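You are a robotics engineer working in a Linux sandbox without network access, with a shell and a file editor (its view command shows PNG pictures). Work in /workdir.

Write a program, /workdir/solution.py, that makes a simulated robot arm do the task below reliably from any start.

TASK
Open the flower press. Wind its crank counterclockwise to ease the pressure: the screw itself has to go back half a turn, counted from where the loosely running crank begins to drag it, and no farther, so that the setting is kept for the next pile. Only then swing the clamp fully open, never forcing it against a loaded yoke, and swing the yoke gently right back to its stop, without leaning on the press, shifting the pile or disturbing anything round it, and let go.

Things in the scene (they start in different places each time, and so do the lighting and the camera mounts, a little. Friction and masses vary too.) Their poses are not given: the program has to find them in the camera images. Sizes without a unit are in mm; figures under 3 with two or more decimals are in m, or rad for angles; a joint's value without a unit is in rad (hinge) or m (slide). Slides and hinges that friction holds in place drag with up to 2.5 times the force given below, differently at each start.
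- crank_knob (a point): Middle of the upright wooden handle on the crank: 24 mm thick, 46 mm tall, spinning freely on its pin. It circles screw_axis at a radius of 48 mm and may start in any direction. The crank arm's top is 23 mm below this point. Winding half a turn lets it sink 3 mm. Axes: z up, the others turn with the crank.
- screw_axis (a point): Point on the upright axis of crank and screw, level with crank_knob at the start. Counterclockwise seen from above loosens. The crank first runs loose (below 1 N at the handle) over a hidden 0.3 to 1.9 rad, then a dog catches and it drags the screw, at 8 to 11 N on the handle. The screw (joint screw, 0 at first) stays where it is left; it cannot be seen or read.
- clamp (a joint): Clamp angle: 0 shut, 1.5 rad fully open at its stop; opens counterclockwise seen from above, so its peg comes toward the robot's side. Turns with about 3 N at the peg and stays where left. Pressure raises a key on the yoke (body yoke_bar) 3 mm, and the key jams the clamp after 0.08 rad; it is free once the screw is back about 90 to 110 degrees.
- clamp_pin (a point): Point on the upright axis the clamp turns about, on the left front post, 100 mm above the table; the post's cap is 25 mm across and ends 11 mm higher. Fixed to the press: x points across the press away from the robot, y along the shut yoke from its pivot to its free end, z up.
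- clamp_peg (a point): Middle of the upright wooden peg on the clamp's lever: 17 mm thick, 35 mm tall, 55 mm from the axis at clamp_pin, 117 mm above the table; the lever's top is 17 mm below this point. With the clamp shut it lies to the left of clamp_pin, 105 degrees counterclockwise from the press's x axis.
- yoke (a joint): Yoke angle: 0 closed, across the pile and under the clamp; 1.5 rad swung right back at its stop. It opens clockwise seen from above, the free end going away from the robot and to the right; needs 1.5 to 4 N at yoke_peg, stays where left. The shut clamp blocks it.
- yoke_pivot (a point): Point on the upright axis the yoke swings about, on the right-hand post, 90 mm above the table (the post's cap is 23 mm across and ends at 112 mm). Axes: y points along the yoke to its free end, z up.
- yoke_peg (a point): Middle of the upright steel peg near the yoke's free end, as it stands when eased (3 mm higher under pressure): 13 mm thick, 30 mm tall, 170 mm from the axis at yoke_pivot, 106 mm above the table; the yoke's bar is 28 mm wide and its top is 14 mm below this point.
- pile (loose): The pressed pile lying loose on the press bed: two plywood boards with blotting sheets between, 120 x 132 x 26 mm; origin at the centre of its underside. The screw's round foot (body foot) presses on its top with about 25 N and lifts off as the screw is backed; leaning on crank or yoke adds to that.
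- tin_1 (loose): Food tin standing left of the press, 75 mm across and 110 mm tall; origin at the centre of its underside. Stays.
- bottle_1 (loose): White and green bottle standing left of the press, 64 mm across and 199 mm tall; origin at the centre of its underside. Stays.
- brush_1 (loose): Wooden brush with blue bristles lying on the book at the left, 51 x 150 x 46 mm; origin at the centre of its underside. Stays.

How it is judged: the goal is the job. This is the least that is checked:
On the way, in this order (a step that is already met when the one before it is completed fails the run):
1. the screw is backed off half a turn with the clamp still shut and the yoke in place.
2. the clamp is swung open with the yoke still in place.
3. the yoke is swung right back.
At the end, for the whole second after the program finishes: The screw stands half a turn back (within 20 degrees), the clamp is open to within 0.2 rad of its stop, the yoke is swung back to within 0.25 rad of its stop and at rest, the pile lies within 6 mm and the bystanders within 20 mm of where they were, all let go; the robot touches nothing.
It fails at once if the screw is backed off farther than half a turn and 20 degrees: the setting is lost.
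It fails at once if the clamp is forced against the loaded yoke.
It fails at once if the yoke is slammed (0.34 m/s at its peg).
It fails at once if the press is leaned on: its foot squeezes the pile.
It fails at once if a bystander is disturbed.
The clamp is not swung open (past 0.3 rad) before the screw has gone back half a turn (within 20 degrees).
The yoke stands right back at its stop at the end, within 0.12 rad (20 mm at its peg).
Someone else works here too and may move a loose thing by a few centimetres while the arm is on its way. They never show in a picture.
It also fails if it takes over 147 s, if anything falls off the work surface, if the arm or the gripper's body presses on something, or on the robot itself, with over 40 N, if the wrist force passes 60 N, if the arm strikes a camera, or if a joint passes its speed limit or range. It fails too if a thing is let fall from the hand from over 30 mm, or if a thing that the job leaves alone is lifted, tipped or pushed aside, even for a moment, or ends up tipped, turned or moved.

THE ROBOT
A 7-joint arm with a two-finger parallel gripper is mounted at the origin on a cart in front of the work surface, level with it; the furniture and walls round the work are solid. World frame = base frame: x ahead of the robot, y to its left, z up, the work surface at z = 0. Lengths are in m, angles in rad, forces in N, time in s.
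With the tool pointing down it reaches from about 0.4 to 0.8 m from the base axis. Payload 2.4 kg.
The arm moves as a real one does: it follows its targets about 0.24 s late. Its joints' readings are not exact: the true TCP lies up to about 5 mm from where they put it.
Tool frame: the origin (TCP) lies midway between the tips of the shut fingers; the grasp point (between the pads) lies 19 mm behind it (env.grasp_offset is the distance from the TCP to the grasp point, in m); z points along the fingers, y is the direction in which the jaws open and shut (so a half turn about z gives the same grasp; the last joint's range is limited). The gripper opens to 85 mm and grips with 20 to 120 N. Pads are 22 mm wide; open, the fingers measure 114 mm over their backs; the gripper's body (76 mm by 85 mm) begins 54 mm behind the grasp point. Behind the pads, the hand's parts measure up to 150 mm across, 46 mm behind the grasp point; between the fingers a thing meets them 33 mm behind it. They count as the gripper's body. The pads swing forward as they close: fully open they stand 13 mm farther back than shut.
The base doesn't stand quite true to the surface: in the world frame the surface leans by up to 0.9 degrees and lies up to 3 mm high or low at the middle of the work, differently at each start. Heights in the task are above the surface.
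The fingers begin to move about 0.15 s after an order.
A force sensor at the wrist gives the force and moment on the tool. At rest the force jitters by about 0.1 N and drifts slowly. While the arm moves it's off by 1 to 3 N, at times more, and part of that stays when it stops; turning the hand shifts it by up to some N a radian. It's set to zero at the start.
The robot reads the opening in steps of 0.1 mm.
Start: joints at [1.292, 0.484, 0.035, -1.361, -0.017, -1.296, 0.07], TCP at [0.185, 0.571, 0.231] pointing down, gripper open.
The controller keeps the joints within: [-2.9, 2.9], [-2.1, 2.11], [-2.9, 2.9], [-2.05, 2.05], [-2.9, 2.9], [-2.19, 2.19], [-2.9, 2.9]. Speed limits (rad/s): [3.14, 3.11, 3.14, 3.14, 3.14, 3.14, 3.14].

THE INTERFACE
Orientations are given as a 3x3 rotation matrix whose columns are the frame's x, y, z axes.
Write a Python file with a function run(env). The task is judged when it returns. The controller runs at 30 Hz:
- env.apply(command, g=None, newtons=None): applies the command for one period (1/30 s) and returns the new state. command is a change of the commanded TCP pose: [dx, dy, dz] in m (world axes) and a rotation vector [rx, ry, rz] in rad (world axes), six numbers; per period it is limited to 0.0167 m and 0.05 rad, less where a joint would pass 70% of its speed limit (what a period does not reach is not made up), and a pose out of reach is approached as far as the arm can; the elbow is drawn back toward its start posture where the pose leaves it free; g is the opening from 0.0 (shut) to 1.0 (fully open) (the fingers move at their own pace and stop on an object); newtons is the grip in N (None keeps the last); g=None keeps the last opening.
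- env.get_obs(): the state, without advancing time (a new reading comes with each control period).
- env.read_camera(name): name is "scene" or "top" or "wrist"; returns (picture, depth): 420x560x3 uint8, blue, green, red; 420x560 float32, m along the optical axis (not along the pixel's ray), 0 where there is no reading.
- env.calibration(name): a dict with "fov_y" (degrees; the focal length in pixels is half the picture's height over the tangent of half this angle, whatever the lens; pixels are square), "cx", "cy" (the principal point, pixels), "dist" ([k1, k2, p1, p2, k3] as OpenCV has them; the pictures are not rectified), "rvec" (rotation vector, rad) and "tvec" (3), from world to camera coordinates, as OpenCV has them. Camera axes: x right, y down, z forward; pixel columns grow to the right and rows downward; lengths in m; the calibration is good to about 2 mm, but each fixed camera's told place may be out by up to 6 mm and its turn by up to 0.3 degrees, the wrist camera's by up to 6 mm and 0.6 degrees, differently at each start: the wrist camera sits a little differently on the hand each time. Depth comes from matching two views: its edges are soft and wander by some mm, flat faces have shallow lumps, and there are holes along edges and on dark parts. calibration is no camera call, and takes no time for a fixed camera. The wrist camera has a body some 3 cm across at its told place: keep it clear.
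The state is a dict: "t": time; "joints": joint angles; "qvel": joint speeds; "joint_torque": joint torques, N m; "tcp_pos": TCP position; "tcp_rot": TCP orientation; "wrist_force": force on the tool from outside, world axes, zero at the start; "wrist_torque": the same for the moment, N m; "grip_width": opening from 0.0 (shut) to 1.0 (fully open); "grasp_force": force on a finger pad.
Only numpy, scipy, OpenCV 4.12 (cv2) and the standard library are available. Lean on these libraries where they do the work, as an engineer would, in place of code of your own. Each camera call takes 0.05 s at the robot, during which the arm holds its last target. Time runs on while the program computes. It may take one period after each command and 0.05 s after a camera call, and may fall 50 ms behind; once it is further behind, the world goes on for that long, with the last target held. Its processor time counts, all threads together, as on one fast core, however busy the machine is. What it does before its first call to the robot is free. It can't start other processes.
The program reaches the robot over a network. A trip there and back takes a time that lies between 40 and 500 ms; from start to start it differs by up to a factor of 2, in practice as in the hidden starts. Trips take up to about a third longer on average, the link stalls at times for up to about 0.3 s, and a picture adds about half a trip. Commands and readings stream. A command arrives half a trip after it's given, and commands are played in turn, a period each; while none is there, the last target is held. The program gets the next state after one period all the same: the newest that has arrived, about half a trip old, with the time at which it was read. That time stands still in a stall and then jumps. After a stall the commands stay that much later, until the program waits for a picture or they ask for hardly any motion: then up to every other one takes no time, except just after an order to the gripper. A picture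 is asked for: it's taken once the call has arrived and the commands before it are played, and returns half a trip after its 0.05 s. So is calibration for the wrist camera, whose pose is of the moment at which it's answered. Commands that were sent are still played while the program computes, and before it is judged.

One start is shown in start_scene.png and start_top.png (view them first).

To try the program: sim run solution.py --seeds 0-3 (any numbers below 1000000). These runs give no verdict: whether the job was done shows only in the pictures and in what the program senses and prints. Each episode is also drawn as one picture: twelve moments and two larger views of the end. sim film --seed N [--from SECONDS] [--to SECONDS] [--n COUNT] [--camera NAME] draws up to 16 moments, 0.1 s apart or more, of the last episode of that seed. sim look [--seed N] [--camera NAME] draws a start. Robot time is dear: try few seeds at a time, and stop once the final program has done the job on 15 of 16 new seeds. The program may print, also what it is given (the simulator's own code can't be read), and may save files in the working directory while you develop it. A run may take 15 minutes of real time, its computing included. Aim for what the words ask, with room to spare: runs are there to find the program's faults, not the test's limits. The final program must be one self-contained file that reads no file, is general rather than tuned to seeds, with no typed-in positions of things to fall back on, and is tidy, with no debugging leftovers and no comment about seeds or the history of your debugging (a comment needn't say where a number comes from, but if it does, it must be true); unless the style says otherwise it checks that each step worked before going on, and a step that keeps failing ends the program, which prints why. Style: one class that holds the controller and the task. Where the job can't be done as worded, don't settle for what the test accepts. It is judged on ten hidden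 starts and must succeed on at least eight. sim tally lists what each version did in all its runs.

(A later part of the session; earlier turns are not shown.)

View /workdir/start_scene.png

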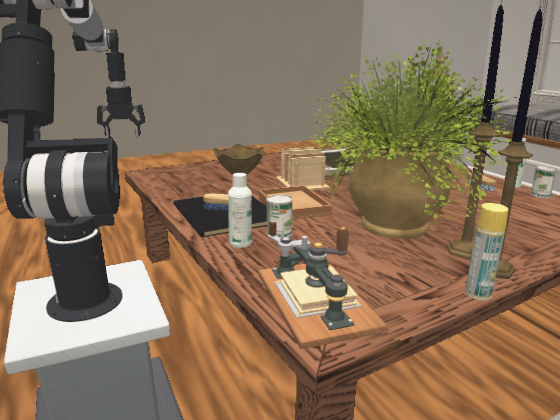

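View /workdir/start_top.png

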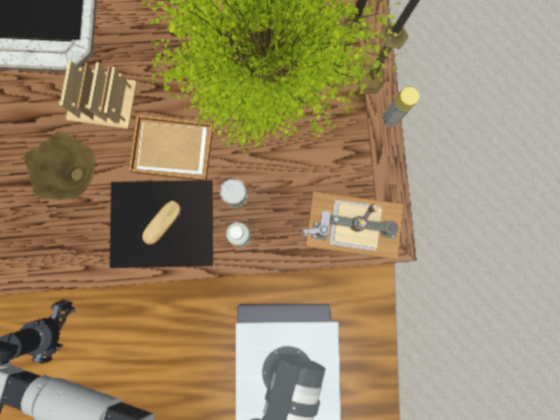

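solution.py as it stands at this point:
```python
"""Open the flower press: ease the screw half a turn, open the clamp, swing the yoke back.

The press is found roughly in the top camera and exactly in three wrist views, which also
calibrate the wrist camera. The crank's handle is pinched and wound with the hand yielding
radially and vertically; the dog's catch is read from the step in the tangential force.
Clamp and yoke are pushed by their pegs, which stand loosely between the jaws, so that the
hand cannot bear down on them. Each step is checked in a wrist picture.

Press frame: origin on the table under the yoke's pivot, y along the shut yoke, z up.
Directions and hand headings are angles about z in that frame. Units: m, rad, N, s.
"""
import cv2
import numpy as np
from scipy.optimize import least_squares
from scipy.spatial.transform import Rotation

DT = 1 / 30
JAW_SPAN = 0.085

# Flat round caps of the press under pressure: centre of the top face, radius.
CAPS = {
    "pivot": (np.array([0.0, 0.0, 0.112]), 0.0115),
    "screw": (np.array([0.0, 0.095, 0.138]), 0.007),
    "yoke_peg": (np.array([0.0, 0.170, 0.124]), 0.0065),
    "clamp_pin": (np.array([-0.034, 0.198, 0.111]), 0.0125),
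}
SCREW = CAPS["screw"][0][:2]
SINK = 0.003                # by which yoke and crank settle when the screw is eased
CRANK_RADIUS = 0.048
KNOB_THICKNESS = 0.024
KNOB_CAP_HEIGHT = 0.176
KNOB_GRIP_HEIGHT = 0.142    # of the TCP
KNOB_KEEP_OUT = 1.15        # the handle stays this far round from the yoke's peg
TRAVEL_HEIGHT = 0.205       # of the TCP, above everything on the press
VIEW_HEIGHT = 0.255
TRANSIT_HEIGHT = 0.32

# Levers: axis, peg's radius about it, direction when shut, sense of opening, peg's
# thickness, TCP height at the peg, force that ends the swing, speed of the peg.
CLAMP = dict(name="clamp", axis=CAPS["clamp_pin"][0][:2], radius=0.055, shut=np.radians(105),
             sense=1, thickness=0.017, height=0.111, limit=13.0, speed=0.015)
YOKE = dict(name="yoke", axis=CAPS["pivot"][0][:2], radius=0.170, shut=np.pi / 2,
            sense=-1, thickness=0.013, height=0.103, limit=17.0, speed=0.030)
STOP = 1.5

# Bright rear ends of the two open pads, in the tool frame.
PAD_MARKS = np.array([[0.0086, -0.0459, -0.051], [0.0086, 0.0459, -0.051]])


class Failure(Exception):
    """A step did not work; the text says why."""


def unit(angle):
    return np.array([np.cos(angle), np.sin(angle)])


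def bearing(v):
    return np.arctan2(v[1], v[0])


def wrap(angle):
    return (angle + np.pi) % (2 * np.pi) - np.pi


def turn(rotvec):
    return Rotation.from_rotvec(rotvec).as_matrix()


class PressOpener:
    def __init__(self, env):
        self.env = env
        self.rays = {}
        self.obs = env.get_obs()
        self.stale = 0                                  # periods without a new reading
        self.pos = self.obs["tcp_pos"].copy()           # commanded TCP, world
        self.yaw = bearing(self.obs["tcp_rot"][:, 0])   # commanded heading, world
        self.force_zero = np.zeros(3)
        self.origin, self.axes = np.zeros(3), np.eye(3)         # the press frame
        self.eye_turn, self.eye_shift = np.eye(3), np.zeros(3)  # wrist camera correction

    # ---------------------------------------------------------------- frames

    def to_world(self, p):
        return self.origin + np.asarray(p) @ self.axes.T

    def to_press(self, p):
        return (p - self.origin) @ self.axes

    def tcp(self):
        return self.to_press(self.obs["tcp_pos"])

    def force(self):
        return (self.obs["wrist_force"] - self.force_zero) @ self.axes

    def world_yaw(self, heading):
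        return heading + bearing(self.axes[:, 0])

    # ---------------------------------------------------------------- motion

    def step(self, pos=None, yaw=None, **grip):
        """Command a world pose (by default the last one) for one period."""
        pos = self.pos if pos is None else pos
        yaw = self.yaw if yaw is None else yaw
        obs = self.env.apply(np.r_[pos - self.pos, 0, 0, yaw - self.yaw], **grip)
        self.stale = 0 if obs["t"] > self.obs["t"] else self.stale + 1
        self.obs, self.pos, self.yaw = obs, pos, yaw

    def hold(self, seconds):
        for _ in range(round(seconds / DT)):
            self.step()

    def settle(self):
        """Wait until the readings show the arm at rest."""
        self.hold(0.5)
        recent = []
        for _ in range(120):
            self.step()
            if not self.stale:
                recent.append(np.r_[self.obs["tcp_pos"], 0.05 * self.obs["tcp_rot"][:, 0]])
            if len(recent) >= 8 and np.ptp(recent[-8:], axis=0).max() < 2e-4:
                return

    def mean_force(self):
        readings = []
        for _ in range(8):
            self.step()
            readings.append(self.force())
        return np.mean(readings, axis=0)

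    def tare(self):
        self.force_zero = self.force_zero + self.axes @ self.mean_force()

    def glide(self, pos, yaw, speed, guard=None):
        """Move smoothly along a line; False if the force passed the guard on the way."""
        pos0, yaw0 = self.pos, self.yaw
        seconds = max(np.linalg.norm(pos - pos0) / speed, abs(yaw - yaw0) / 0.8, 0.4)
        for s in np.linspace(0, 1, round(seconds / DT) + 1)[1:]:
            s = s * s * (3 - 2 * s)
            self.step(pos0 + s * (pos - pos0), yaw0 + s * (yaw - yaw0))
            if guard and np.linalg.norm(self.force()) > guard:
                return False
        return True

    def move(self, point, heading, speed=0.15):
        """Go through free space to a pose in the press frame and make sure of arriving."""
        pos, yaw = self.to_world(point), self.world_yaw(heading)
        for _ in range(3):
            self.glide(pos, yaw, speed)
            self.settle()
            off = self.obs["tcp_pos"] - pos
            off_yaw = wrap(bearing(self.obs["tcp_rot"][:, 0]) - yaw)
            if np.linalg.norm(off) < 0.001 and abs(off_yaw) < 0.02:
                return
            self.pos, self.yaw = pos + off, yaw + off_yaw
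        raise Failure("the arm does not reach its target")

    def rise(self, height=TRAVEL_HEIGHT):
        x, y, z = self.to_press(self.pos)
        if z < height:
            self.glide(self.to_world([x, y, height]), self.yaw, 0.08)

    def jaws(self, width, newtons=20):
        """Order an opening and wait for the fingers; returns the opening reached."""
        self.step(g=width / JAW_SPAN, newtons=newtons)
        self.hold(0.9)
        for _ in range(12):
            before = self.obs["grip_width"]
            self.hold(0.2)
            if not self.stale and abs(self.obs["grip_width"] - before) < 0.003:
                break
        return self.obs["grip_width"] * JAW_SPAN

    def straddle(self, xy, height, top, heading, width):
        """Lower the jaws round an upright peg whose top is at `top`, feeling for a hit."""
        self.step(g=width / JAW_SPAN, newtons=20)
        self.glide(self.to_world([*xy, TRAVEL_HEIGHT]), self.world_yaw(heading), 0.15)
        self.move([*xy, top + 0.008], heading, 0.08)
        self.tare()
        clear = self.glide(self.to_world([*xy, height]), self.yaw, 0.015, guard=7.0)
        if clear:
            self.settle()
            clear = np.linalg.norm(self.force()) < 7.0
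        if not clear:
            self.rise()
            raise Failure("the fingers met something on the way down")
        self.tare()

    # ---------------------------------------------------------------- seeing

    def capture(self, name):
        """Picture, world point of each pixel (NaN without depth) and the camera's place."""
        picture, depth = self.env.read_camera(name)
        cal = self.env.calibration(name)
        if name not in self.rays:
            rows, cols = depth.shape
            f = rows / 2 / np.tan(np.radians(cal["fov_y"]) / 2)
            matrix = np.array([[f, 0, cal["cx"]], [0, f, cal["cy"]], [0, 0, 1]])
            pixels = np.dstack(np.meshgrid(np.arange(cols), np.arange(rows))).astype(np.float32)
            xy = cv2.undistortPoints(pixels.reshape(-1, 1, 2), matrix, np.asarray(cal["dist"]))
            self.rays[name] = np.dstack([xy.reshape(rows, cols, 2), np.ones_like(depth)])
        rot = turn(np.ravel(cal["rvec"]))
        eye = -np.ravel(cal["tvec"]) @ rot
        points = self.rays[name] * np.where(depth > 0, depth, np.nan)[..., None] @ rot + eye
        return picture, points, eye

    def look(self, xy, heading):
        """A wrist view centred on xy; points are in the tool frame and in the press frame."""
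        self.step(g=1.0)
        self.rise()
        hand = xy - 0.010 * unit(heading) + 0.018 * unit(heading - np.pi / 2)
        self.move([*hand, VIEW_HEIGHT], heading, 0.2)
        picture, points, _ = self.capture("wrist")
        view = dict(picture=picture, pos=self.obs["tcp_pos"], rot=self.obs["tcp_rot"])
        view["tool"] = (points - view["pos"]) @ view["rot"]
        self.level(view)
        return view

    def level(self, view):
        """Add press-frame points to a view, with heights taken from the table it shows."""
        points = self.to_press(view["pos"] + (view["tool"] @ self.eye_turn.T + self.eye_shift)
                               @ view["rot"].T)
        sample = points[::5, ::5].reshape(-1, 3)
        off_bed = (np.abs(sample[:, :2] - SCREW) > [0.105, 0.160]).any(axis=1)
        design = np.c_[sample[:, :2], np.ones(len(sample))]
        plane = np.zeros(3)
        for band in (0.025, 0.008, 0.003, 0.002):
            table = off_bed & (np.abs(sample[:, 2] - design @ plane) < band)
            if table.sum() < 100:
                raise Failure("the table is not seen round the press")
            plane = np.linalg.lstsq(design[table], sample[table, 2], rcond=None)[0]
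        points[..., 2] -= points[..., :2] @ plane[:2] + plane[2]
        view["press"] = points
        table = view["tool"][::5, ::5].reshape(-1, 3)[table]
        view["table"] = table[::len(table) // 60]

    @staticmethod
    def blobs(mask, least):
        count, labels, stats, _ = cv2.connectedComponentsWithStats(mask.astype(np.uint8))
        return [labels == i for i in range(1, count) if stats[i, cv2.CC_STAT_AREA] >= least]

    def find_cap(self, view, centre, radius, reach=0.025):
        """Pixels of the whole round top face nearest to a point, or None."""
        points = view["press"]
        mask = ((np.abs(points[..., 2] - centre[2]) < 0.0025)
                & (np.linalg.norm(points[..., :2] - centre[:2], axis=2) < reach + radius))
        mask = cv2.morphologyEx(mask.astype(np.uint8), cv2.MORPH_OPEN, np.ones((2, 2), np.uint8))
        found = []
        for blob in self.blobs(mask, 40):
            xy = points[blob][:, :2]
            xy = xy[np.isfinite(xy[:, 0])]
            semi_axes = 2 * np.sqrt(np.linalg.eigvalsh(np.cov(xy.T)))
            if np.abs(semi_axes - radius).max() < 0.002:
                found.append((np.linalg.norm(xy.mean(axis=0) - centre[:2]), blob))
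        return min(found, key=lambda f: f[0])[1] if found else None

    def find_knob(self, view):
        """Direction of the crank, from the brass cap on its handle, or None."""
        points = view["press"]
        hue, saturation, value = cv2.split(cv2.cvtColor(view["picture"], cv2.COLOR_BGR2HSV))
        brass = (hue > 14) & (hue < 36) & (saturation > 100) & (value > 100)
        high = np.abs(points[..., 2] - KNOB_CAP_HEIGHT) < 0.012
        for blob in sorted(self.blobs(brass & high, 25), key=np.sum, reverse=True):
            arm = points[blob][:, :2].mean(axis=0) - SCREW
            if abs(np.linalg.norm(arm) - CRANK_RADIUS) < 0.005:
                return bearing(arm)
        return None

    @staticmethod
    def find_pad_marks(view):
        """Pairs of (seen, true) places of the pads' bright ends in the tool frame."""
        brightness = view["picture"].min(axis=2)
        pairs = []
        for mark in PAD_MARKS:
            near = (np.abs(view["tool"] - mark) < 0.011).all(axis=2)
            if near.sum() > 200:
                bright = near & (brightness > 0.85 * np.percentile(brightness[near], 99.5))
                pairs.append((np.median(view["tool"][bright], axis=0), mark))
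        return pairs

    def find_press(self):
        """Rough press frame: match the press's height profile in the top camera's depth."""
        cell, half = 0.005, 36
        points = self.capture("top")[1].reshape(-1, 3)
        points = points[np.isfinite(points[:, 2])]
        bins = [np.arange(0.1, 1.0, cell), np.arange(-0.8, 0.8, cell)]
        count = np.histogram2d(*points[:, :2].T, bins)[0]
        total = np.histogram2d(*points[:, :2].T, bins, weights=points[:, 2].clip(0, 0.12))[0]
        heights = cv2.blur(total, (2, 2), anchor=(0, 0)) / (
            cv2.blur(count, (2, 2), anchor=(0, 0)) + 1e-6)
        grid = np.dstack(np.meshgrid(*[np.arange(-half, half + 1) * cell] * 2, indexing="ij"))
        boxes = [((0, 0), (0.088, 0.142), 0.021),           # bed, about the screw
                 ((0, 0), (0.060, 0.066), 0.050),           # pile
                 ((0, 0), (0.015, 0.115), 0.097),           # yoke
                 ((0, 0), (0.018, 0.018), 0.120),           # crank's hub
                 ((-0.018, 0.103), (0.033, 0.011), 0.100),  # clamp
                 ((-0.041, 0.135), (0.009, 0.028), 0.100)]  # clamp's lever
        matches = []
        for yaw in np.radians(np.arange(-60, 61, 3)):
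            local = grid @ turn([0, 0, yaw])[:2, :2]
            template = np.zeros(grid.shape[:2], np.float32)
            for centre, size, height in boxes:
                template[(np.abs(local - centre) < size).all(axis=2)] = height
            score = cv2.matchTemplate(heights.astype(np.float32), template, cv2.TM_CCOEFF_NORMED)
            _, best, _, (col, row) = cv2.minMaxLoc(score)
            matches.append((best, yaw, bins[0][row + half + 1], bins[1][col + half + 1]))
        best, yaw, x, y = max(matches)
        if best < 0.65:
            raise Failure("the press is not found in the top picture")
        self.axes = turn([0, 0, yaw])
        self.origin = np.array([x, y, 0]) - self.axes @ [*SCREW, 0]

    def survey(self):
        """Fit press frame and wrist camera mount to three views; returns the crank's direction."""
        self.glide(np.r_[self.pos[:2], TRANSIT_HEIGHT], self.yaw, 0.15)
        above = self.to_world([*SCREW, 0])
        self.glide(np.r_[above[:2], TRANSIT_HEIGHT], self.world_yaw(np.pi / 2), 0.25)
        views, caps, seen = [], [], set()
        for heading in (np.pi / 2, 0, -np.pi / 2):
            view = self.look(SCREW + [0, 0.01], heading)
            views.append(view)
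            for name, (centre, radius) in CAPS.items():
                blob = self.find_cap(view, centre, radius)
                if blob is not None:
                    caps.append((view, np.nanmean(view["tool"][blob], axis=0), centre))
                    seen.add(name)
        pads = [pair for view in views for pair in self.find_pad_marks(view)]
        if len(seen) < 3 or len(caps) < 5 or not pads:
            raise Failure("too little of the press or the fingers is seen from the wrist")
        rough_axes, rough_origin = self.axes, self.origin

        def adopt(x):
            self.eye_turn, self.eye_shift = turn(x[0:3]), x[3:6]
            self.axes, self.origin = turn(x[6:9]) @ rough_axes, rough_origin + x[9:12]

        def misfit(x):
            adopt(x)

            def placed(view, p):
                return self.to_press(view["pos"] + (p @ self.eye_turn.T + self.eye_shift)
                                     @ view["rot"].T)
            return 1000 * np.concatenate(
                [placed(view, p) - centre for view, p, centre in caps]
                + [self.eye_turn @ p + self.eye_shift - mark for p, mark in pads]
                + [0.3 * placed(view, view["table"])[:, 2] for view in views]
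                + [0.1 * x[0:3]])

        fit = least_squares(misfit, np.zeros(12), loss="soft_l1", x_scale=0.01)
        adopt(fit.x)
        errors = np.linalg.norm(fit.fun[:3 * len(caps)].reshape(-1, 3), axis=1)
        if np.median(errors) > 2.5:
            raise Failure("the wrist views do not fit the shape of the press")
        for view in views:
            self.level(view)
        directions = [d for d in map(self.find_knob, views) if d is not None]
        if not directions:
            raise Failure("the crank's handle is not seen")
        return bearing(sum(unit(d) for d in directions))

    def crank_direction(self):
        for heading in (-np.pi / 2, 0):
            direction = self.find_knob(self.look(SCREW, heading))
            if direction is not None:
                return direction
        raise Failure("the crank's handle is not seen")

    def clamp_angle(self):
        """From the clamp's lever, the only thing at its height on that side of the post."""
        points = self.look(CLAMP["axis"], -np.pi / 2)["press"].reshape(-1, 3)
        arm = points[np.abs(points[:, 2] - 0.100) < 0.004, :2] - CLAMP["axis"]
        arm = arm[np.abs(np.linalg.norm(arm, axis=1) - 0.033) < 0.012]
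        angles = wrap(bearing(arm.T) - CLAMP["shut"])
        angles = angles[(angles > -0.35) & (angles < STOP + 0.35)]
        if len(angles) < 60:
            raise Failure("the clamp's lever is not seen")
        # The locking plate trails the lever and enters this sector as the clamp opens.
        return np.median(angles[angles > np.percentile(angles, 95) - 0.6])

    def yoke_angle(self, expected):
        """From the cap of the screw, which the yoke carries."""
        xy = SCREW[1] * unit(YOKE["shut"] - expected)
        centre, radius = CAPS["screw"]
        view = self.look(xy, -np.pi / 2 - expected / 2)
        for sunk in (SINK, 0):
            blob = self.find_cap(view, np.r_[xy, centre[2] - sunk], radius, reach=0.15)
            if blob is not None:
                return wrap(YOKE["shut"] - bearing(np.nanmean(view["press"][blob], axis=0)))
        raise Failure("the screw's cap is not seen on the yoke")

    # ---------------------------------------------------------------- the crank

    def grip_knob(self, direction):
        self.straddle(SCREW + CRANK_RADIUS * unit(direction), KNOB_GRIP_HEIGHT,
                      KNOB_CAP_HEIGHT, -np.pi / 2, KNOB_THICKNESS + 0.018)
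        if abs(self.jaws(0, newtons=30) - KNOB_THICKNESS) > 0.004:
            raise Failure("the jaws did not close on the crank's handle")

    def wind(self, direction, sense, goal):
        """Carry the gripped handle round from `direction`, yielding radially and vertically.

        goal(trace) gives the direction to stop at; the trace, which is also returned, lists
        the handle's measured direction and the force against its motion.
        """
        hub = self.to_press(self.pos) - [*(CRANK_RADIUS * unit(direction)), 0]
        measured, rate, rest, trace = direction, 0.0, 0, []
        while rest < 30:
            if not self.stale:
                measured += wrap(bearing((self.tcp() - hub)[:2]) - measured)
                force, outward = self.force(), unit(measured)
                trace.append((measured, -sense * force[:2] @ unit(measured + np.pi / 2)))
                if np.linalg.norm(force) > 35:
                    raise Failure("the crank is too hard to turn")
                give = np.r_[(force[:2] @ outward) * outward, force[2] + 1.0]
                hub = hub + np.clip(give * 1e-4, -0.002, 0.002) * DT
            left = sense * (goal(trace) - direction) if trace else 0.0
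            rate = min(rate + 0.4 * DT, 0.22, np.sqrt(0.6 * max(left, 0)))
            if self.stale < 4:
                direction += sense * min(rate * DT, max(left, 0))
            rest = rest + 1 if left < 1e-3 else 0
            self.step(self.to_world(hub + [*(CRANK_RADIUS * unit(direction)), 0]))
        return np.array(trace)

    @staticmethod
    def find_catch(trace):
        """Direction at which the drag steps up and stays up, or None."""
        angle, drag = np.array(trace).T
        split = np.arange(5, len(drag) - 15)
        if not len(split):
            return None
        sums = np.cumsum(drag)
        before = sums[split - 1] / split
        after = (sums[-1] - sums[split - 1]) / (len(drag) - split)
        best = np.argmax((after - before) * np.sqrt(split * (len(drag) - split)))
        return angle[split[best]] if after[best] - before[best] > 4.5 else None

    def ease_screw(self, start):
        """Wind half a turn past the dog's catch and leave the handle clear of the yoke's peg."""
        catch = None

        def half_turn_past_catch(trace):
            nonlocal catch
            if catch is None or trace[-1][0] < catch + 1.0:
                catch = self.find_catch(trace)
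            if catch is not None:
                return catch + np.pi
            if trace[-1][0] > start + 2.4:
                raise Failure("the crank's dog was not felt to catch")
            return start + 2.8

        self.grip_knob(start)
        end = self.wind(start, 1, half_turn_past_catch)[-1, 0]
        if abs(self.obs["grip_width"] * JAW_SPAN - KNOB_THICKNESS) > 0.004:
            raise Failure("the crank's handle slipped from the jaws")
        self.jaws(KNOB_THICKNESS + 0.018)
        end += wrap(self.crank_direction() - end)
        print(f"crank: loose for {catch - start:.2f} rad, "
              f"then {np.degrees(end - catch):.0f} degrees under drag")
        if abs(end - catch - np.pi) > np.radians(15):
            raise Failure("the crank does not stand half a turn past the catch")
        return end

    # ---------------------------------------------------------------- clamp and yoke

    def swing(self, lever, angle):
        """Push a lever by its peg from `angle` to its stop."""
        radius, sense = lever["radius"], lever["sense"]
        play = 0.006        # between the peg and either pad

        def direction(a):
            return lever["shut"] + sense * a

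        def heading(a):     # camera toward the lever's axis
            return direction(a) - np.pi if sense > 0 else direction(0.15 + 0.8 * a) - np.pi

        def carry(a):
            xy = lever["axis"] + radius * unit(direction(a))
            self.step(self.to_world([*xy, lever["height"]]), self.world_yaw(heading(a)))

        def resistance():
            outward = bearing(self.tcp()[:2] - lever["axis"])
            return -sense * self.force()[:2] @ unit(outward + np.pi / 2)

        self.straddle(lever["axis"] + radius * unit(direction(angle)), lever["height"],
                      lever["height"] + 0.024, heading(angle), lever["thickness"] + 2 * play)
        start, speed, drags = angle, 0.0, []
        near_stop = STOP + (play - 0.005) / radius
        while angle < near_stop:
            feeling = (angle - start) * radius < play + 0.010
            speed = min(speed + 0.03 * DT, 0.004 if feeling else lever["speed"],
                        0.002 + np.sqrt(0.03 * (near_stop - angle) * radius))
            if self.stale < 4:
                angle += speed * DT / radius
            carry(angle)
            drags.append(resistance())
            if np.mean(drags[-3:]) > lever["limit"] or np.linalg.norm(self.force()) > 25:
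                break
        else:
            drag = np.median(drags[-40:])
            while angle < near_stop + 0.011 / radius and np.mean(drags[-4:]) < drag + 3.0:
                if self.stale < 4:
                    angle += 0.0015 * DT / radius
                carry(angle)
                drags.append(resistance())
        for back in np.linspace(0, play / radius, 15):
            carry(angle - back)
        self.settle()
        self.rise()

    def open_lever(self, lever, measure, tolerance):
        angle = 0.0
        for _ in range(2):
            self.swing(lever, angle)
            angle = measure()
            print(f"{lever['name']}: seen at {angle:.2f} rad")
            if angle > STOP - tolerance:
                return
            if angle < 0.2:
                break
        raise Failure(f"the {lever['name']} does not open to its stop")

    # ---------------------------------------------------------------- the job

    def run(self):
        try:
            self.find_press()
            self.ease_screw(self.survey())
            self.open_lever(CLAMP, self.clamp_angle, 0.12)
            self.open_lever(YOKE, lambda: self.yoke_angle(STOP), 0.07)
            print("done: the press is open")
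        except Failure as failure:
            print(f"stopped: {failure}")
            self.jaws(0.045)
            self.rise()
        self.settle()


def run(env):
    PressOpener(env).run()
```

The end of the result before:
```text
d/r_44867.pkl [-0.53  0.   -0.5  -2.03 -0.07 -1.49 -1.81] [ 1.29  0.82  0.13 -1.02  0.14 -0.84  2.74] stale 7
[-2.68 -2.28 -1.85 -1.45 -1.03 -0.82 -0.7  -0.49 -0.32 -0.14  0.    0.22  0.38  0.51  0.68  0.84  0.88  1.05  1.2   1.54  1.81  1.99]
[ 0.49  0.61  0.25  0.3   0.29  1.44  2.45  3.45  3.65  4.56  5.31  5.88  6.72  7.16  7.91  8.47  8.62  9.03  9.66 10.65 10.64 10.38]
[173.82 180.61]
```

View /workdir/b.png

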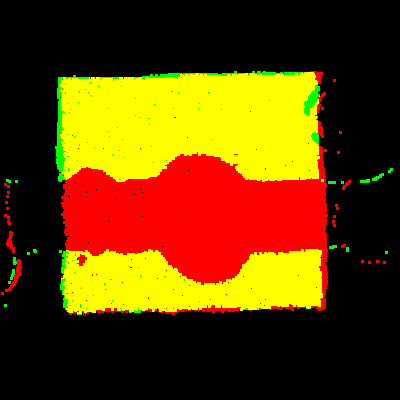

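```bash
cd /workdir; python3 - <<'E'
import pickle,numpy as np
np.set_printoptions(precision=3,suppress=True,linewidth=170)
D=pickle.load(open('d/r_44867.pkl','rb'));L=D['log']
for l in L[::25]:
    w=D['origin']+D['axes']@l[3]
    if l[7][3]<-1.8 or l[7][6]>2.4: print(l[0],round(l[1],1),w,round(np.hypot(*w[:2]),3),l[7])
E
for s in $(seq 20 43); do sim look --seed $s --camera top >/dev/null; done; python3 - <<'E'
import cv2,numpy as np
o=[cv2.resize(cv2.imread('/workdir/pics/look_%d.png'%i)[160:290,200:430],None,fx=1.7,fy=1.7,interpolation=cv2.INTER_CUBIC) for i in range(13,37)]
cv2.imwrite('/workdir/a.png',np.vstack([np.hstack(o[i:i+4]) for i in range(0,24,4)]))
E
```

View /workdir/a.png

```text
wind:4 27.7 [ 0.461 -0.165  0.14 ] 0.49 [-0.214  0.36  -0.074 -1.802  0.033 -0.972  1.469]
wind:4 28.4 [ 0.455 -0.166  0.14 ] 0.484 [-0.216  0.351 -0.079 -1.816  0.035 -0.967  1.459]
wind:4 29.4 [ 0.448 -0.169  0.139] 0.478 [-0.223  0.342 -0.084 -1.831  0.038 -0.962  1.444]
wind:4 30.1 [ 0.441 -0.173  0.139] 0.474 [-0.232  0.335 -0.089 -1.842  0.041 -0.96   1.429]
wind:4 31.0 [ 0.434 -0.179  0.139] 0.469 [-0.245  0.33  -0.094 -1.85   0.043 -0.96   1.409]
wind:4 31.8 [ 0.429 -0.186  0.138] 0.467 [-0.259  0.329 -0.098 -1.854  0.045 -0.96   1.391]
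wind:4 32.7 [ 0.425 -0.194  0.138] 0.467 [-0.275  0.329 -0.101 -1.854  0.047 -0.96   1.37 ]
wind:4 33.5 [ 0.422 -0.202  0.138] 0.468 [-0.293  0.333 -0.103 -1.85   0.048 -0.962  1.351]
wind:4 34.4 [ 0.421 -0.211  0.137] 0.471 [-0.31   0.341 -0.103 -1.841  0.048 -0.966  1.334]
wind:4 35.1 [ 0.421 -0.219  0.137] 0.475 [-0.327  0.35  -0.103 -1.828  0.048 -0.97   1.319]
wind:4 36.0 [ 0.424 -0.228  0.137] 0.481 [-0.345  0.363 -0.1   -1.81   0.048 -0.977  1.306]
straddle:6 47.8 [ 0.454 -0.054  0.204] 0.457 [-0.074  0.201  0.036 -1.827 -0.008 -1.113  1.484]
straddle:6 48.6 [ 0.453 -0.05   0.144] 0.456 [-0.036  0.279  0.002 -1.901 -0.001 -0.963  1.479]
straddle:6 49.5 [ 0.453 -0.05   0.141] 0.456 [-0.012  0.287 -0.025 -1.898  0.009 -0.957  1.47 ]
straddle:6 50.3 [ 0.453 -0.05   0.142] 0.456 [ 0.005  0.291 -0.046 -1.893  0.016 -0.957  1.464]
straddle:6 51.2 [ 0.454 -0.05   0.136] 0.456 [ 0.017  0.302 -0.06  -1.896  0.022 -0.944  1.459]
straddle:6 52.0 [ 0.453 -0.05   0.119] 0.456 [ 0.025  0.328 -0.07  -1.912  0.029 -0.903  1.453]
straddle:6 52.8 [ 0.453 -0.05   0.11 ] 0.456 [ 0.031  0.344 -0.078 -1.919  0.034 -0.879  1.448]
swing:5 53.7 [ 0.452 -0.05   0.109] 0.455 [ 0.037  0.346 -0.085 -1.919  0.038 -0.879  1.445]
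swing:5 54.5 [ 0.451 -0.05   0.109] 0.454 [ 0.039  0.344 -0.087 -1.922  0.038 -0.878  1.413]
swing:5 55.3 [ 0.449 -0.05   0.11 ] 0.452 [ 0.034  0.337 -0.083 -1.931  0.036 -0.872  1.353]
swing:5 56.2 [ 0.446 -0.051  0.11 ] 0.449 [ 0.032  0.33  -0.083 -1.94   0.035 -0.869  1.29 ]
swing:5 57.0 [ 0.443 -0.051  0.11 ] 0.446 [ 0.031  0.325 -0.083 -1.948  0.035 -0.867  1.228]
swing:5 57.9 [ 0.44  -0.052  0.11 ] 0.443 [ 0.03   0.319 -0.083 -1.955  0.034 -0.864  1.165]
swing:5 58.7 [ 0.433 -0.055  0.11 ] 0.436 [ 0.019  0.305 -0.079 -1.974  0.032 -0.859  1.019]
swing:5 59.5 [ 0.423 -0.062  0.11 ] 0.427 [ 0.001  0.287 -0.077 -2.     0.03  -0.851  0.772]
swing:5 60.3 [ 0.415 -0.07   0.11 ] 0.42 [-0.01   0.276 -0.087 -2.015  0.031 -0.847  0.521]
swing:5 61.2 [ 0.408 -0.08   0.11 ] 0.416 [-0.025  0.271 -0.1   -2.023  0.036 -0.845  0.265]
swing:5 62.0 [ 0.404 -0.093  0.11 ] 0.415 [-0.054  0.269 -0.102 -2.026  0.037 -0.845  0.003]
swing:5 62.8 [ 0.402 -0.102  0.11 ] 0.415 [-0.086  0.268 -0.094 -2.026  0.036 -0.845 -0.198]
swing:5 63.7 [ 0.402 -0.104  0.11 ] 0.415 [-0.087  0.269 -0.098 -2.025  0.037 -0.845 -0.236]
swing:5 64.5 [ 0.402 -0.106  0.11 ] 0.416 [-0.085  0.272 -0.104 -2.023  0.039 -0.845 -0.265]
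swing:5 65.3 [ 0.402 -0.107  0.11 ] 0.416 [-0.084  0.273 -0.108 -2.021  0.041 -0.846 -0.292]
swing:5 66.2 [ 0.402 -0.108  0.11 ] 0.417 [-0.084  0.275 -0.111 -2.019  0.042 -0.846 -0.317]
swing:5 67.0 [ 0.403 -0.108  0.11 ] 0.417 [-0.084  0.276 -0.112 -2.018  0.045 -0.847 -0.342]
swing:5 67.8 [ 0.403 -0.108  0.11 ] 0.417 [-0.082  0.277 -0.115 -2.016  0.047 -0.848 -0.356]
swing:5 68.7 [ 0.401 -0.106  0.11 ] 0.415 [-0.055  0.281 -0.139 -2.015  0.051 -0.849 -0.253]
swing:5 69.5 [ 0.401 -0.106  0.113] 0.415 [-0.054  0.276 -0.14  -2.011  0.051 -0.86  -0.251]
 70.3 [ 0.402 -0.106  0.192] 0.416 [-0.044  0.163 -0.146 -1.915  0.027 -1.064 -0.231]
 71.1 [ 0.407 -0.105  0.211] 0.42 [-0.022  0.153 -0.162 -1.874  0.025 -1.115  0.017]
swing:7 92.1 [ 0.611 -0.25   0.1  ] 0.66 [-0.323  0.739 -0.024 -1.29   0.018 -1.113  2.407]
swing:7 93.0 [ 0.616 -0.27   0.1  ] 0.673 [-0.355  0.764 -0.014 -1.243  0.01  -1.134  2.484]
swing:7 93.8 [ 0.619 -0.289  0.099] 0.683 [-0.388  0.784  0.001 -1.205 -0.001 -1.152  2.557]
swing:7 94.7 [ 0.619 -0.313  0.099] 0.694 [-0.423  0.807  0.009 -1.162 -0.007 -1.172  2.641]
swing:7 95.5 [ 0.618 -0.327  0.099] 0.699 [-0.444  0.818  0.014 -1.141 -0.011 -1.182  2.688]
swing:7 96.3 [ 0.618 -0.329  0.099] 0.7 [-0.452  0.819  0.021 -1.139 -0.017 -1.184  2.702]
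swing:7 97.2 [ 0.618 -0.331  0.099] 0.701 [-0.457  0.819  0.027 -1.138 -0.021 -1.184  2.709]
swing:7 98.0 [ 0.617 -0.332  0.099] 0.701 [-0.461  0.819  0.032 -1.138 -0.025 -1.185  2.715]
swing:7 98.8 [ 0.617 -0.333  0.099] 0.701 [-0.465  0.819  0.035 -1.137 -0.028 -1.186  2.72 ]
swing:7 99.7 [ 0.617 -0.334  0.1  ] 0.702 [-0.468  0.819  0.038 -1.136 -0.03  -1.187  2.726]
swing:7 100.5 [ 0.617 -0.335  0.099] 0.702 [-0.47   0.82   0.041 -1.135 -0.031 -1.189  2.732]
swing:7 101.3 [ 0.617 -0.335  0.099] 0.702 [-0.472  0.82   0.042 -1.133 -0.031 -1.19   2.737]
swing:7 102.1 [ 0.617 -0.334  0.1  ] 0.702 [-0.471  0.816  0.047 -1.141 -0.039 -1.184  2.721]
swing:7 103.0 [ 0.618 -0.331  0.099] 0.701 [-0.47   0.815  0.051 -1.144 -0.04  -1.184  2.722]
swing:7 103.8 [ 0.618 -0.331  0.099] 0.701 [-0.472  0.814  0.054 -1.145 -0.042 -1.184  2.723]
 104.6 [ 0.618 -0.332  0.158] 0.702 [-0.477  0.765  0.065 -1.079 -0.046 -1.297  2.725]
 105.5 [ 0.598 -0.323  0.215] 0.68 [-0.494  0.673  0.093 -1.095 -0.058 -1.377  2.563]
```

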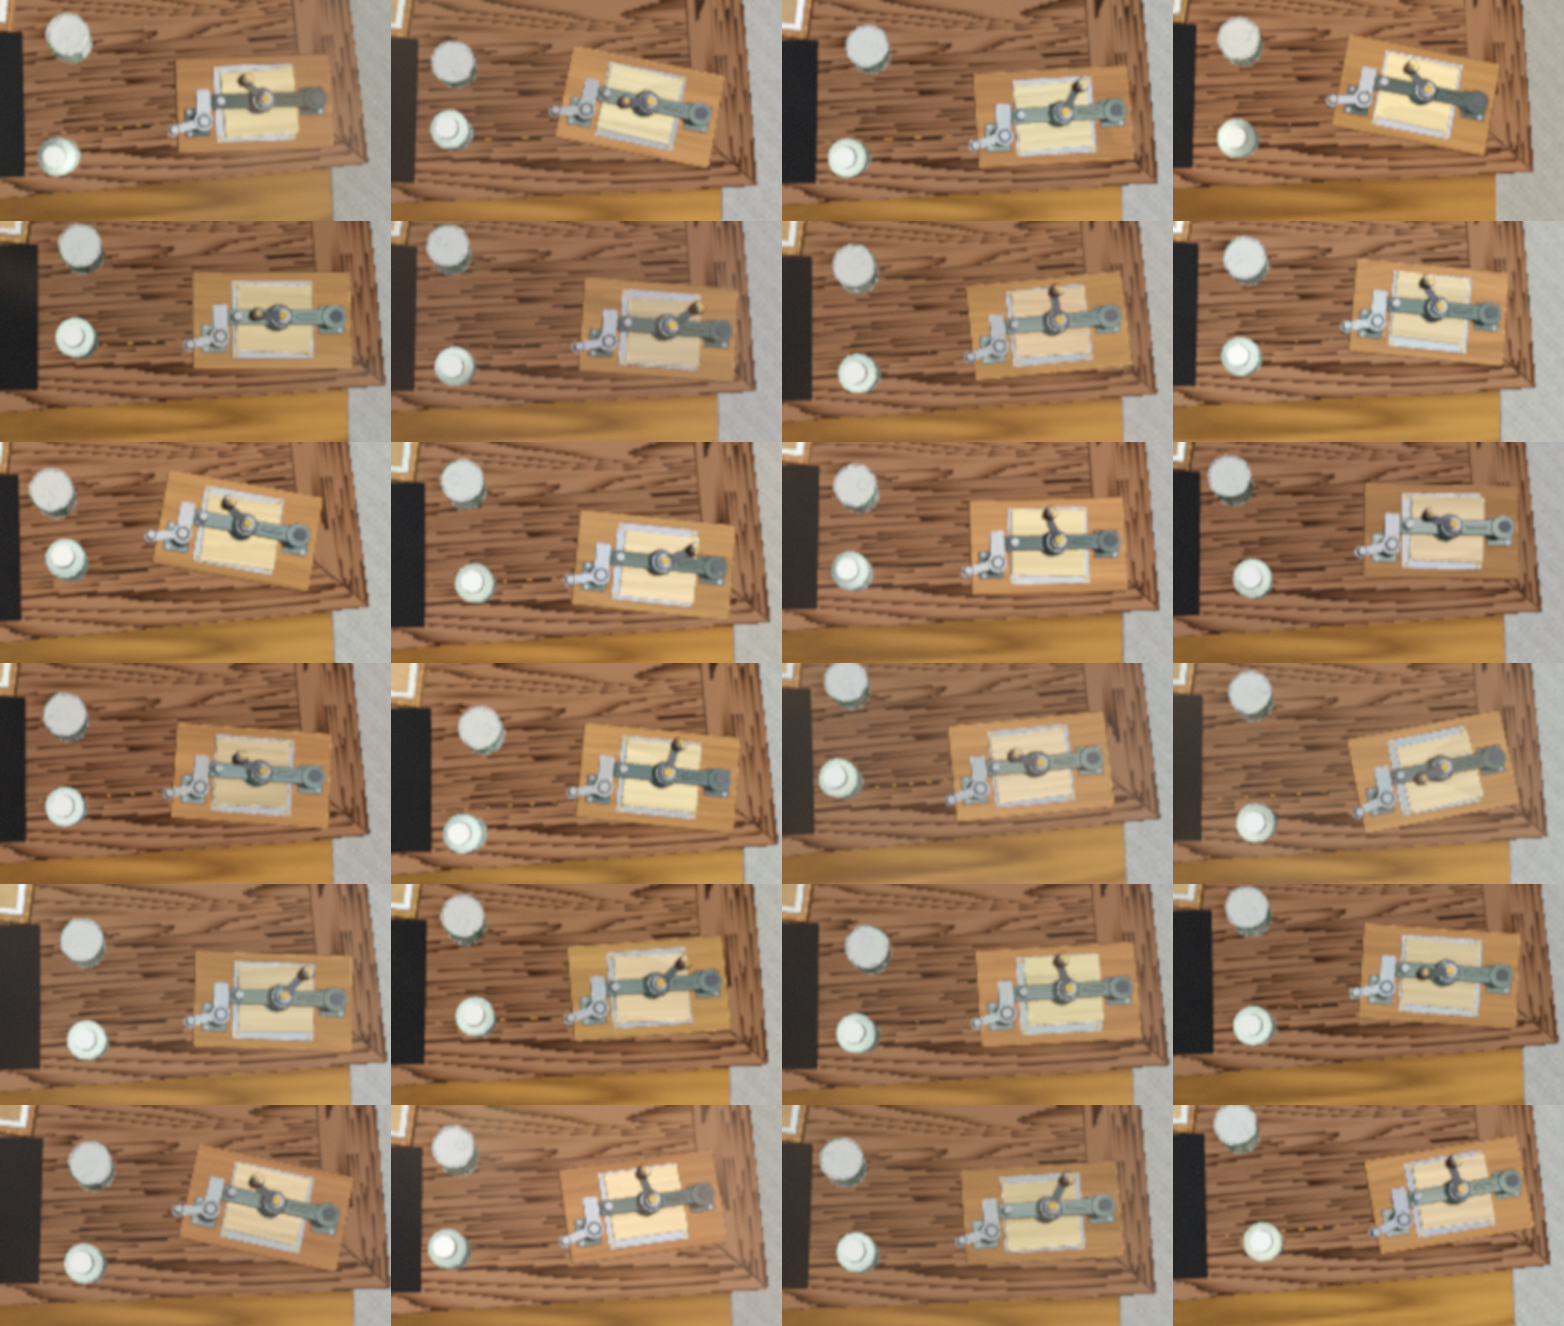

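```bash
cd /workdir; python3 - <<'E'
import pickle,numpy as np
from scipy.optimize import least_squares,fsolve
np.set_printoptions(precision=3,suppress=True,linewidth=170)
D=pickle.load(open('d/r_44867.pkl','rb'));L=[l for l in D['log'] if abs(l[7][2])<.06]
W=np.array([D['origin']+D['axes']@l[3] for l in L]);J=np.array([l[7] for l in L])
r=np.hypot(W[:,0],W[:,1]);A=[];b=[]
for q,rr,z in zip(J,r,W[:,2]):
    a1=q[1];a2=q[1]-q[3]
    A+=[[np.sin(a1),np.sin(a2),0],[np.cos(a1),np.cos(a2),1]];b+=[rr,z]
x,res,*_=np.linalg.lstsq(np.array(A),np.array(b),rcond=None);print(x,np.sqrt(res/len(b)))
for q4 in(-2.05,-1.97):
  d=np.sqrt(x[0]**2+x[1]**2+2*x[0]*x[1]*np.cos(q4))
  print(q4,[(z,round(float(np.sqrt(d*d-(z-x[2])**2)),3)) for z in(.1,.14,.2,.26,.32)])
E
```

```text
[ 0.449  0.401 -0.056] [0.002]
-2.05 [(0.1, 0.414), (0.14, 0.397), (0.2, 0.361), (0.26, 0.31), (0.32, 0.234)]
-1.97 [(0.1, 0.445), (0.14, 0.429), (0.2, 0.396), (0.26, 0.35), (0.32, 0.284)]
```

```bash
cd /workdir; python3 - <<'E'
s=open('solution.py').read()
def rep(a,b):
    global s
    assert s.count(a)==1,a
    s=s.replace(a,b)
def between(a,b,new):
    global s
    i=s.index(a);j=s.index(b,i);s=s[:i]+new+s[j:]
rep('''JAW_SPAN = 0.085
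''','''JAW_SPAN = 0.085
ARM_STIFFNESS = 2000.0      # N/m, sideways at the TCP

# With the hand upright, the elbow nears its limit when the TCP comes closer than
# FOLDED_REACH to a point on the base axis at FOLDED_CENTRE.
FOLDED_REACH, FOLDED_CENTRE = 0.461, -0.056
HAND_LENGTH = 0.38          # from the wrist joint to the TCP
''')
rep('''class PressOpener:
''','''def hand_rotation(pos, yaw):
    """Fingers down, tool x along yaw; close to the base the wrist leans out to stay in reach."""
    nearest = np.sqrt(max(FOLDED_REACH ** 2 - (pos[2] - FOLDED_CENTRE) ** 2, 0))
    lean = max(nearest - np.linalg.norm(pos[:2]), 0) / HAND_LENGTH
    return (turn(lean * np.r_[unit(bearing(pos) + np.pi / 2), 0])
            @ turn([0, 0, yaw]) @ np.diag([1, -1, -1]))


class PressOpener:
''')
rep('''        self.force_zero = np.zeros(3)
''','''        self.rot = hand_rotation(self.pos, self.yaw)    # commanded orientation
        self.force_zero = np.zeros(3)
''')
rep('''        obs = self.env.apply(np.r_[pos - self.pos, 0, 0, yaw - self.yaw], **grip)
''','''        rot = hand_rotation(pos, yaw)
        spin = Rotation.from_matrix(rot @ self.rot.T).as_rotvec()
        obs = self.env.apply(np.r_[pos - self.pos, spin], **grip)
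''')
rep("self.obs, self.pos, self.yaw = obs, pos, yaw","self.obs, self.pos, self.yaw, self.rot = obs, pos, yaw, rot")
between("    def mean_force","    def glide",'''    def tare(self):
        readings = []
        for _ in range(6):
            self.step()
            readings.append(self.obs["wrist_force"])
        self.force_zero = np.mean(readings, axis=0)

''')
between('            off = self.obs["tcp_pos"] - pos','        raise Failure("the arm does','''            off = self.obs["tcp_pos"] - pos
            twist = Rotation.from_matrix(self.obs["tcp_rot"] @ self.rot.T).as_rotvec()
            if np.linalg.norm(off) < 0.0012 and np.linalg.norm(twist) < 0.02:
                return
            self.pos, self.yaw, self.rot = pos + off, yaw + twist[2], self.obs["tcp_rot"]
''')
between('    def straddle','    # ---------------------------------------------------------------- seeing','''    def straddle(self, xy, height, top, heading, width):
        """Lower the jaws round an upright peg whose top is at `top`; False if they hit."""
        self.step(g=width / JAW_SPAN, newtons=20)
        self.glide(self.to_world([*xy, TRAVEL_HEIGHT]), self.world_yaw(heading), 0.15)
        self.move([*xy, top + 0.008], heading, 0.08)
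        self.tare()
        if self.glide(self.to_world([*xy, height]), self.yaw, 0.018, guard=7.0):
            self.settle()
            if np.linalg.norm(self.force()) < 7.0:
                self.tare()
                return True
        print("the fingers met something on the way down")
        self.rise()
        return False

''')
between('    # ---------------------------------------------------------------- the crank','    # ---------------------------------------------------------------- the job','''    def check_room(self, lever):
        """Wait until no bystander stands where the hand will pass with a lever's peg."""
        path = lever["axis"] + lever["radius"] * unit(
            lever["shut"] + lever["sense"] * np.linspace(0, STOP, 12)).T
        for _ in range(3):
            points = self.to_press(self.capture("top")[1])
            tall = ((points[..., 2] > 0.145) & (points[..., 2] < 0.225)
                    & (np.abs(points[..., :2] - SCREW) > [0.100, 0.150]).any(axis=2))
            tall = cv2.erode(tall.astype(np.uint8), np.ones((4, 4), np.uint8)) > 0
            if not (np.linalg.norm(points[tall][:, None, :2] - path, axis=2) < 0.06).any():
                return
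            self.hold(1.0)
        raise Failure(f"something tall stands in the way of the {lever['name']}")

    # ---------------------------------------------------------------- the crank

    def holds_knob(self):
        return abs(self.obs["grip_width"] * JAW_SPAN - KNOB_THICKNESS) < 0.004

    def grip_knob(self, direction):
        if not self.straddle(SCREW + CRANK_RADIUS * unit(direction), KNOB_GRIP_HEIGHT,
                             KNOB_CAP_HEIGHT, -np.pi / 2, KNOB_RELEASE):
            return False
        self.jaws(0, newtons=30)
        return self.holds_knob()

    def wind(self, direction, sense, top_rate, goal):
        """Carry the gripped handle round from `direction`, yielding radially and vertically.

        goal(trace) gives the direction to stop at, where the trace lists the handle's measured
        direction and the force against its motion. Returns the commanded and the measured
        direction at the end.
        """
        hub = self.to_press(self.pos) - [*(CRANK_RADIUS * unit(direction)), 0]
        measured, rate, left, rest, trace = direction, 0.0, 0.0, 0, []
        while rest < 24:
            if not self.stale:
                measured += wrap(bearing(self.tcp() - hub) - measured)
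                force, outward = self.force(), unit(measured)
                if np.linalg.norm(force) > 35:
                    raise Failure("the crank is too hard to turn")
                trace.append((measured, -sense * force[:2] @ unit(measured + np.pi / 2)))
                give = np.r_[(force[:2] @ outward) * outward, force[2] + KNOB_LIFT]
                hub = hub + np.clip(give * 1e-4, -0.002, 0.002) * DT
                left = max(sense * (goal(trace) - direction), 0)
                rest = rest + 1 if left < 1e-3 else 0
            rate = min(rate + 0.4 * DT, top_rate, np.sqrt(0.6 * left))
            if self.stale < 4:
                advance = min(rate * DT, left)
                direction, left = direction + sense * advance, left - advance
            self.step(self.to_world(hub + [*(CRANK_RADIUS * unit(direction)), 0]))
        return direction, measured

    @staticmethod
    def find_catch(trace):
        """Direction at which the drag steps up and stays up, and the step's size; or None."""
        angle, drag = np.array(trace).T
        split = np.arange(5, len(drag) - 15)
        if not len(split):
            return None
        sums = np.cumsum(drag)
        rise = (sums[-1] - sums[split - 1]) / (len(drag) - split) - sums[split - 1] / split
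        best = np.argmax(rise * np.sqrt(split * (len(drag) - split)))
        return (angle[split[best]], rise[best]) if rise[best] > 4.5 else None

    def park_crank(self, commanded, reached):
        """Take the load off and, within the crank's play, turn it clear of the yoke's peg."""
        from_peg = wrap(reached - YOKE["shut"])
        target = reached - (from_peg + KNOB_KEEP_OUT if abs(from_peg) < KNOB_KEEP_OUT else 0.03)

        def end_of_play(trace):
            nonlocal target
            if len(trace) > 3 and min(drag for _, drag in trace[-3:]) > 3.5:
                target = commanded
            return target

        return self.wind(commanded, -1, 0.15, end_of_play)[1]

    def ease_screw(self, start):
        """Wind half a turn past the dog's catch."""
        catch = None

        def half_turn_past_catch(trace):
            nonlocal catch
            if catch is None or trace[0][0] < catch[0] > trace[-1][0] - 1.0:
                catch = self.find_catch(trace)
            if catch is not None:
                return catch[0] + np.pi + catch[1] / (ARM_STIFFNESS * CRANK_RADIUS)
            if trace[-1][0] > start + 2.2:
                raise Failure("the crank's dog was not felt to catch")
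            return start + 2.6

        direction = start
        for _ in range(3):
            gripped = self.grip_knob(direction)
            if gripped:
                commanded, reached = self.wind(direction, 1, 0.28, half_turn_past_catch)
                direction = self.park_crank(commanded, reached)
            self.jaws(KNOB_RELEASE)
            slip = wrap(self.crank_direction() - direction)
            direction += slip
            if gripped:
                eased = np.degrees(reached + slip - catch[0])
                print(f"crank: loose for {catch[0] - start:.2f} rad, "
                      f"then seen {eased:.0f} degrees past the catch")
                if eased > 200:
                    raise Failure("the screw has gone back too far")
                if eased > 168:
                    return
        raise Failure("the screw could not be backed off half a turn")

    # ---------------------------------------------------------------- clamp and yoke

    def swing(self, lever, angle):
        """Push a lever by its peg from `angle` until its stop is felt."""
        radius, sense = lever["radius"], lever["sense"]
        drags = []

        def direction(a):
            return lever["shut"] + sense * a

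        def heading(a):
            """The jaws face along the path, with the camera toward the lever's axis."""
            return direction(STOP / 2 + lever["follow"] * (a - STOP / 2)) - np.pi

        def carry(a):
            xy = lever["axis"] + radius * unit(direction(a))
            self.step(self.to_world([*xy, lever["height"]]), self.world_yaw(heading(a)))
            outward = bearing(self.tcp()[:2] - lever["axis"])
            drags.append(-sense * self.force()[:2] @ unit(outward + np.pi / 2))

        if not self.straddle(lever["axis"] + radius * unit(direction(angle)), lever["height"],
                             lever["top"], heading(angle), lever["thickness"] + 2 * PEG_PLAY):
            return
        start, speed, blocked = angle, 0.0, False
        near_stop = STOP + (PEG_PLAY - 0.003) / radius
        while angle < near_stop and not blocked:
            feeling = (angle - start) * radius < PEG_PLAY + 0.012
            speed = min(speed + 0.03 * DT, lever["first_speed"] if feeling else lever["speed"],
                        CREEP + np.sqrt(0.03 * (near_stop - angle) * radius))
            if self.stale < 4:
                angle += speed * DT / radius
            carry(angle)
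            blocked = np.mean(drags[-3:]) > lever["limit"] or np.linalg.norm(self.force()) > 25
        at_stop = np.median(drags[-40:]) + 3.0
        while angle < near_stop + 0.013 / radius and not blocked:
            if self.stale < 4:
                angle += CREEP * DT / radius
            carry(angle)
            blocked = np.mean(drags[-4:]) > at_stop
        for back in np.linspace(0, 1.3 * PEG_PLAY / radius, 18):
            carry(angle - back)
        self.hold(0.3)
        self.rise()
        if angle < 0.5:
            raise Failure(f"the {lever['name']} is jammed and is not forced")

    def open_lever(self, lever, measure):
        angle = 0.0
        for _ in range(3):
            self.swing(lever, angle)
            angle = measure()
            print(f"{lever['name']}: seen at {angle:.2f} rad")
            if angle > STOP - lever["tolerance"]:
                return
        raise Failure(f"the {lever['name']} does not open to its stop")

''')
between('# Levers:','# Bright','''# Levers. shut: direction of the peg at angle 0; sense: of opening; thickness, top: of the peg;
# height: of the TCP; follow: share of the swing by which the hand turns; limit: force that
# ends the swing; first_speed: until the lever is felt to be free; tolerance: at the stop.
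CLAMP = dict(name="clamp", axis=CAPS["clamp_pin"][0][:2], radius=0.055, shut=np.radians(105),
             sense=1, thickness=0.017, top=0.135, height=0.111, follow=1.0, limit=12.0,
             first_speed=0.005, speed=0.018, tolerance=0.10)
YOKE = dict(name="yoke", axis=CAPS["pivot"][0][:2], radius=0.170, shut=np.pi / 2,
            sense=-1, thickness=0.013, top=0.124, height=0.103, follow=0.72, limit=16.0,
            first_speed=0.010, speed=0.035, tolerance=0.06)
STOP = 1.5
PEG_PLAY = 0.006            # between a peg and either pad
CREEP = 0.002               # speed of the peg when it meets its stop

''')
rep('''KNOB_CAP_HEIGHT = 0.176
''','''KNOB_RELEASE = 0.042        # opening of the jaws round the handle
KNOB_LIFT = 2.5             # steady upward pull on the handle, so as not to lean on it
KNOB_CAP_HEIGHT = 0.176
''')
rep('''            self.open_lever(CLAMP, self.clamp_angle, 0.12)
            self.open_lever(YOKE, lambda: self.yoke_angle(STOP), 0.07)
''','''            self.check_room(CLAMP)
            self.open_lever(CLAMP, self.clamp_angle)
            self.open_lever(YOKE, self.yoke_angle)
''')
between('    def yoke_angle','    def check_room','''    def yoke_angle(self):
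        """From the cap of the screw, which the yoke carries."""
        centre, radius = CAPS["screw"]
        for guess in (STOP - 0.2, 0.3):
            xy = SCREW[1] * unit(YOKE["shut"] - guess)
            view = self.look(xy, -np.pi / 2 - guess / 2)
            blob = self.find_cap(view, np.r_[xy, centre[2] - SINK], radius, reach=0.12)
            if blob is not None:
                return wrap(YOKE["shut"] - bearing(np.nanmean(view["press"][blob], axis=0)))
        raise Failure("the screw's cap is not seen on the yoke")

''')
rep('''"""Order an opening and wait for the fingers; returns the opening reached."""''','''"""Order an opening and wait for the fingers to stop."""''')
rep('''                break
        return self.obs["grip_width"] * JAW_SPAN
''','''                return
''')
rep('''            if catch is None or trace[0][0] < catch[0] > trace[-1][0] - 1.0:
''','''            if catch is None or (trace[0][0] < catch[0] and trace[-1][0] < catch[0] + 1.0):
''')
rep('''    def holds_knob(self):
        return abs(self.obs["grip_width"] * JAW_SPAN - KNOB_THICKNESS) < 0.004

''','')
rep("return self.holds_knob()",'return abs(self.obs["grip_width"] * JAW_SPAN - KNOB_THICKNESS) < 0.004')
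open('solution.py','w').write(s)
E
sim run dev.py --seeds 1-3
```

```text
seed 1: ran (103.21 s, 0.88 s of it while the program computed)
  peaks (forces smoothed over 0.04 s; joint_speed as a share of its limit): {'wrist_N': 19.55, 'joint_speed': 0.38}
  printed:
    rough [ 0.4848 -0.2529  0.    ] 0.209
    frame [ 0.481  -0.2643 -0.0024] [-0.0047  0.0208  0.2042] eye [-0.0014  0.0063 -0.0003] [0.0015 0.0036 0.0006] crank -10.0
      straddle t 14-22 Fxy max 3.1 Fz -1.6..0.8
      grip_knob t 14-23 Fxy max 0.5 Fz -0.1..4.9
      wind t 23-43 Fxy max 12.3 Fz -16.0..3.1
      wind t 43-45 Fxy max 11.1 Fz -6.6..-2.8
    crank: loose for 1.87 rad, then seen 179 degrees past the catch
      straddle t 49-57 Fxy max 2.6 Fz -1.9..2.1
      swing t 49-70 Fxy max 11.7 Fz -5.2..1.2
    clamp: seen at 1.51 rad
      straddle t 74-80 Fxy max 1.9 Fz -1.0..1.7
      swing t 74-96 Fxy max 9.0 Fz -4.0..2.0
    yoke: seen at 1.50 rad
    done: the press is open
    d/r_48101.pkl
seed 2: ran (103.52 s, 0.53 s of it while the program computed)
  peaks (forces smoothed over 0.04 s; joint_speed as a share of its limit): {'wrist_N': 16.48, 'joint_speed': 0.37}
  printed:
    rough [ 0.4451 -0.3038  0.    ] -0.157
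    frame [ 0.432  -0.3036 -0.0065] [ 0.0043  0.0067 -0.1774] eye [ 0.0057  0.0033 -0.004 ] [ 0.0037 -0.0014 -0.001 ] crank 10.0
      straddle t 16-24 Fxy max 2.3 Fz -1.3..1.4
      grip_knob t 16-25 Fxy max 0.5 Fz -0.3..3.1
      wind t 25-42 Fxy max 12.2 Fz -13.3..2.3
      wind t 42-44 Fxy max 11.0 Fz -14.1..0.3
    crank: loose for 0.87 rad, then seen 179 degrees past the catch
      straddle t 48-57 Fxy max 2.1 Fz -1.9..1.0
      swing t 48-69 Fxy max 10.3 Fz -4.2..3.1
    clamp: seen at 1.50 rad
      straddle t 73-81 Fxy max 2.8 Fz -1.1..1.7
      swing t 73-96 Fxy max 7.8 Fz -1.9..1.9
    yoke: seen at 1.49 rad
    done: the press is open
    d/r_43196.pkl
seed 3: ran (101.81 s, 0.74 s of it while the program computed)
  peaks (forces smoothed over 0.04 s; joint_speed as a share of its limit): {'wrist_N': 16.38, 'joint_speed': 0.38}
  printed:
    rough [ 0.45   -0.3099  0.    ] 0.052
    frame [ 0.4443 -0.3088 -0.0053] [-0.001  -0.0082  0.0429] eye [-0.0036  0.0078 -0.0025] [-0.0015 -0.0007  0.0027] crank 24.0
      straddle t 14-22 Fxy max 2.4 Fz -1.1..1.6
      grip_knob t 14-23 Fxy max 1.0 Fz -0.2..2.2
      wind t 23-42 Fxy max 11.9 Fz -12.6..2.7
      wind t 42-45 Fxy max 11.1 Fz -6.0..0.5
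    crank: loose for 1.73 rad, then seen 178 degrees past the catch
      straddle t 49-57 Fxy max 2.3 Fz -2.1..1.8
      swing t 49-69 Fxy max 12.9 Fz -6.1..1.2
    clamp: seen at 1.51 rad
      straddle t 73-80 Fxy max 2.7 Fz -2.3..0.9
      swing t 73-96 Fxy max 8.4 Fz -4.1..2.2
    yoke: seen at 1.50 rad
    done: the press is open
    d/r_44429.pkl
seed 1 drawn, picture: /workdir/pics/film_11_1.png
seed 2 drawn, picture: /workdir/pics/film_11_2.png
seed 3 drawn, picture: /workdir/pics/film_11_3.png
3 run
```

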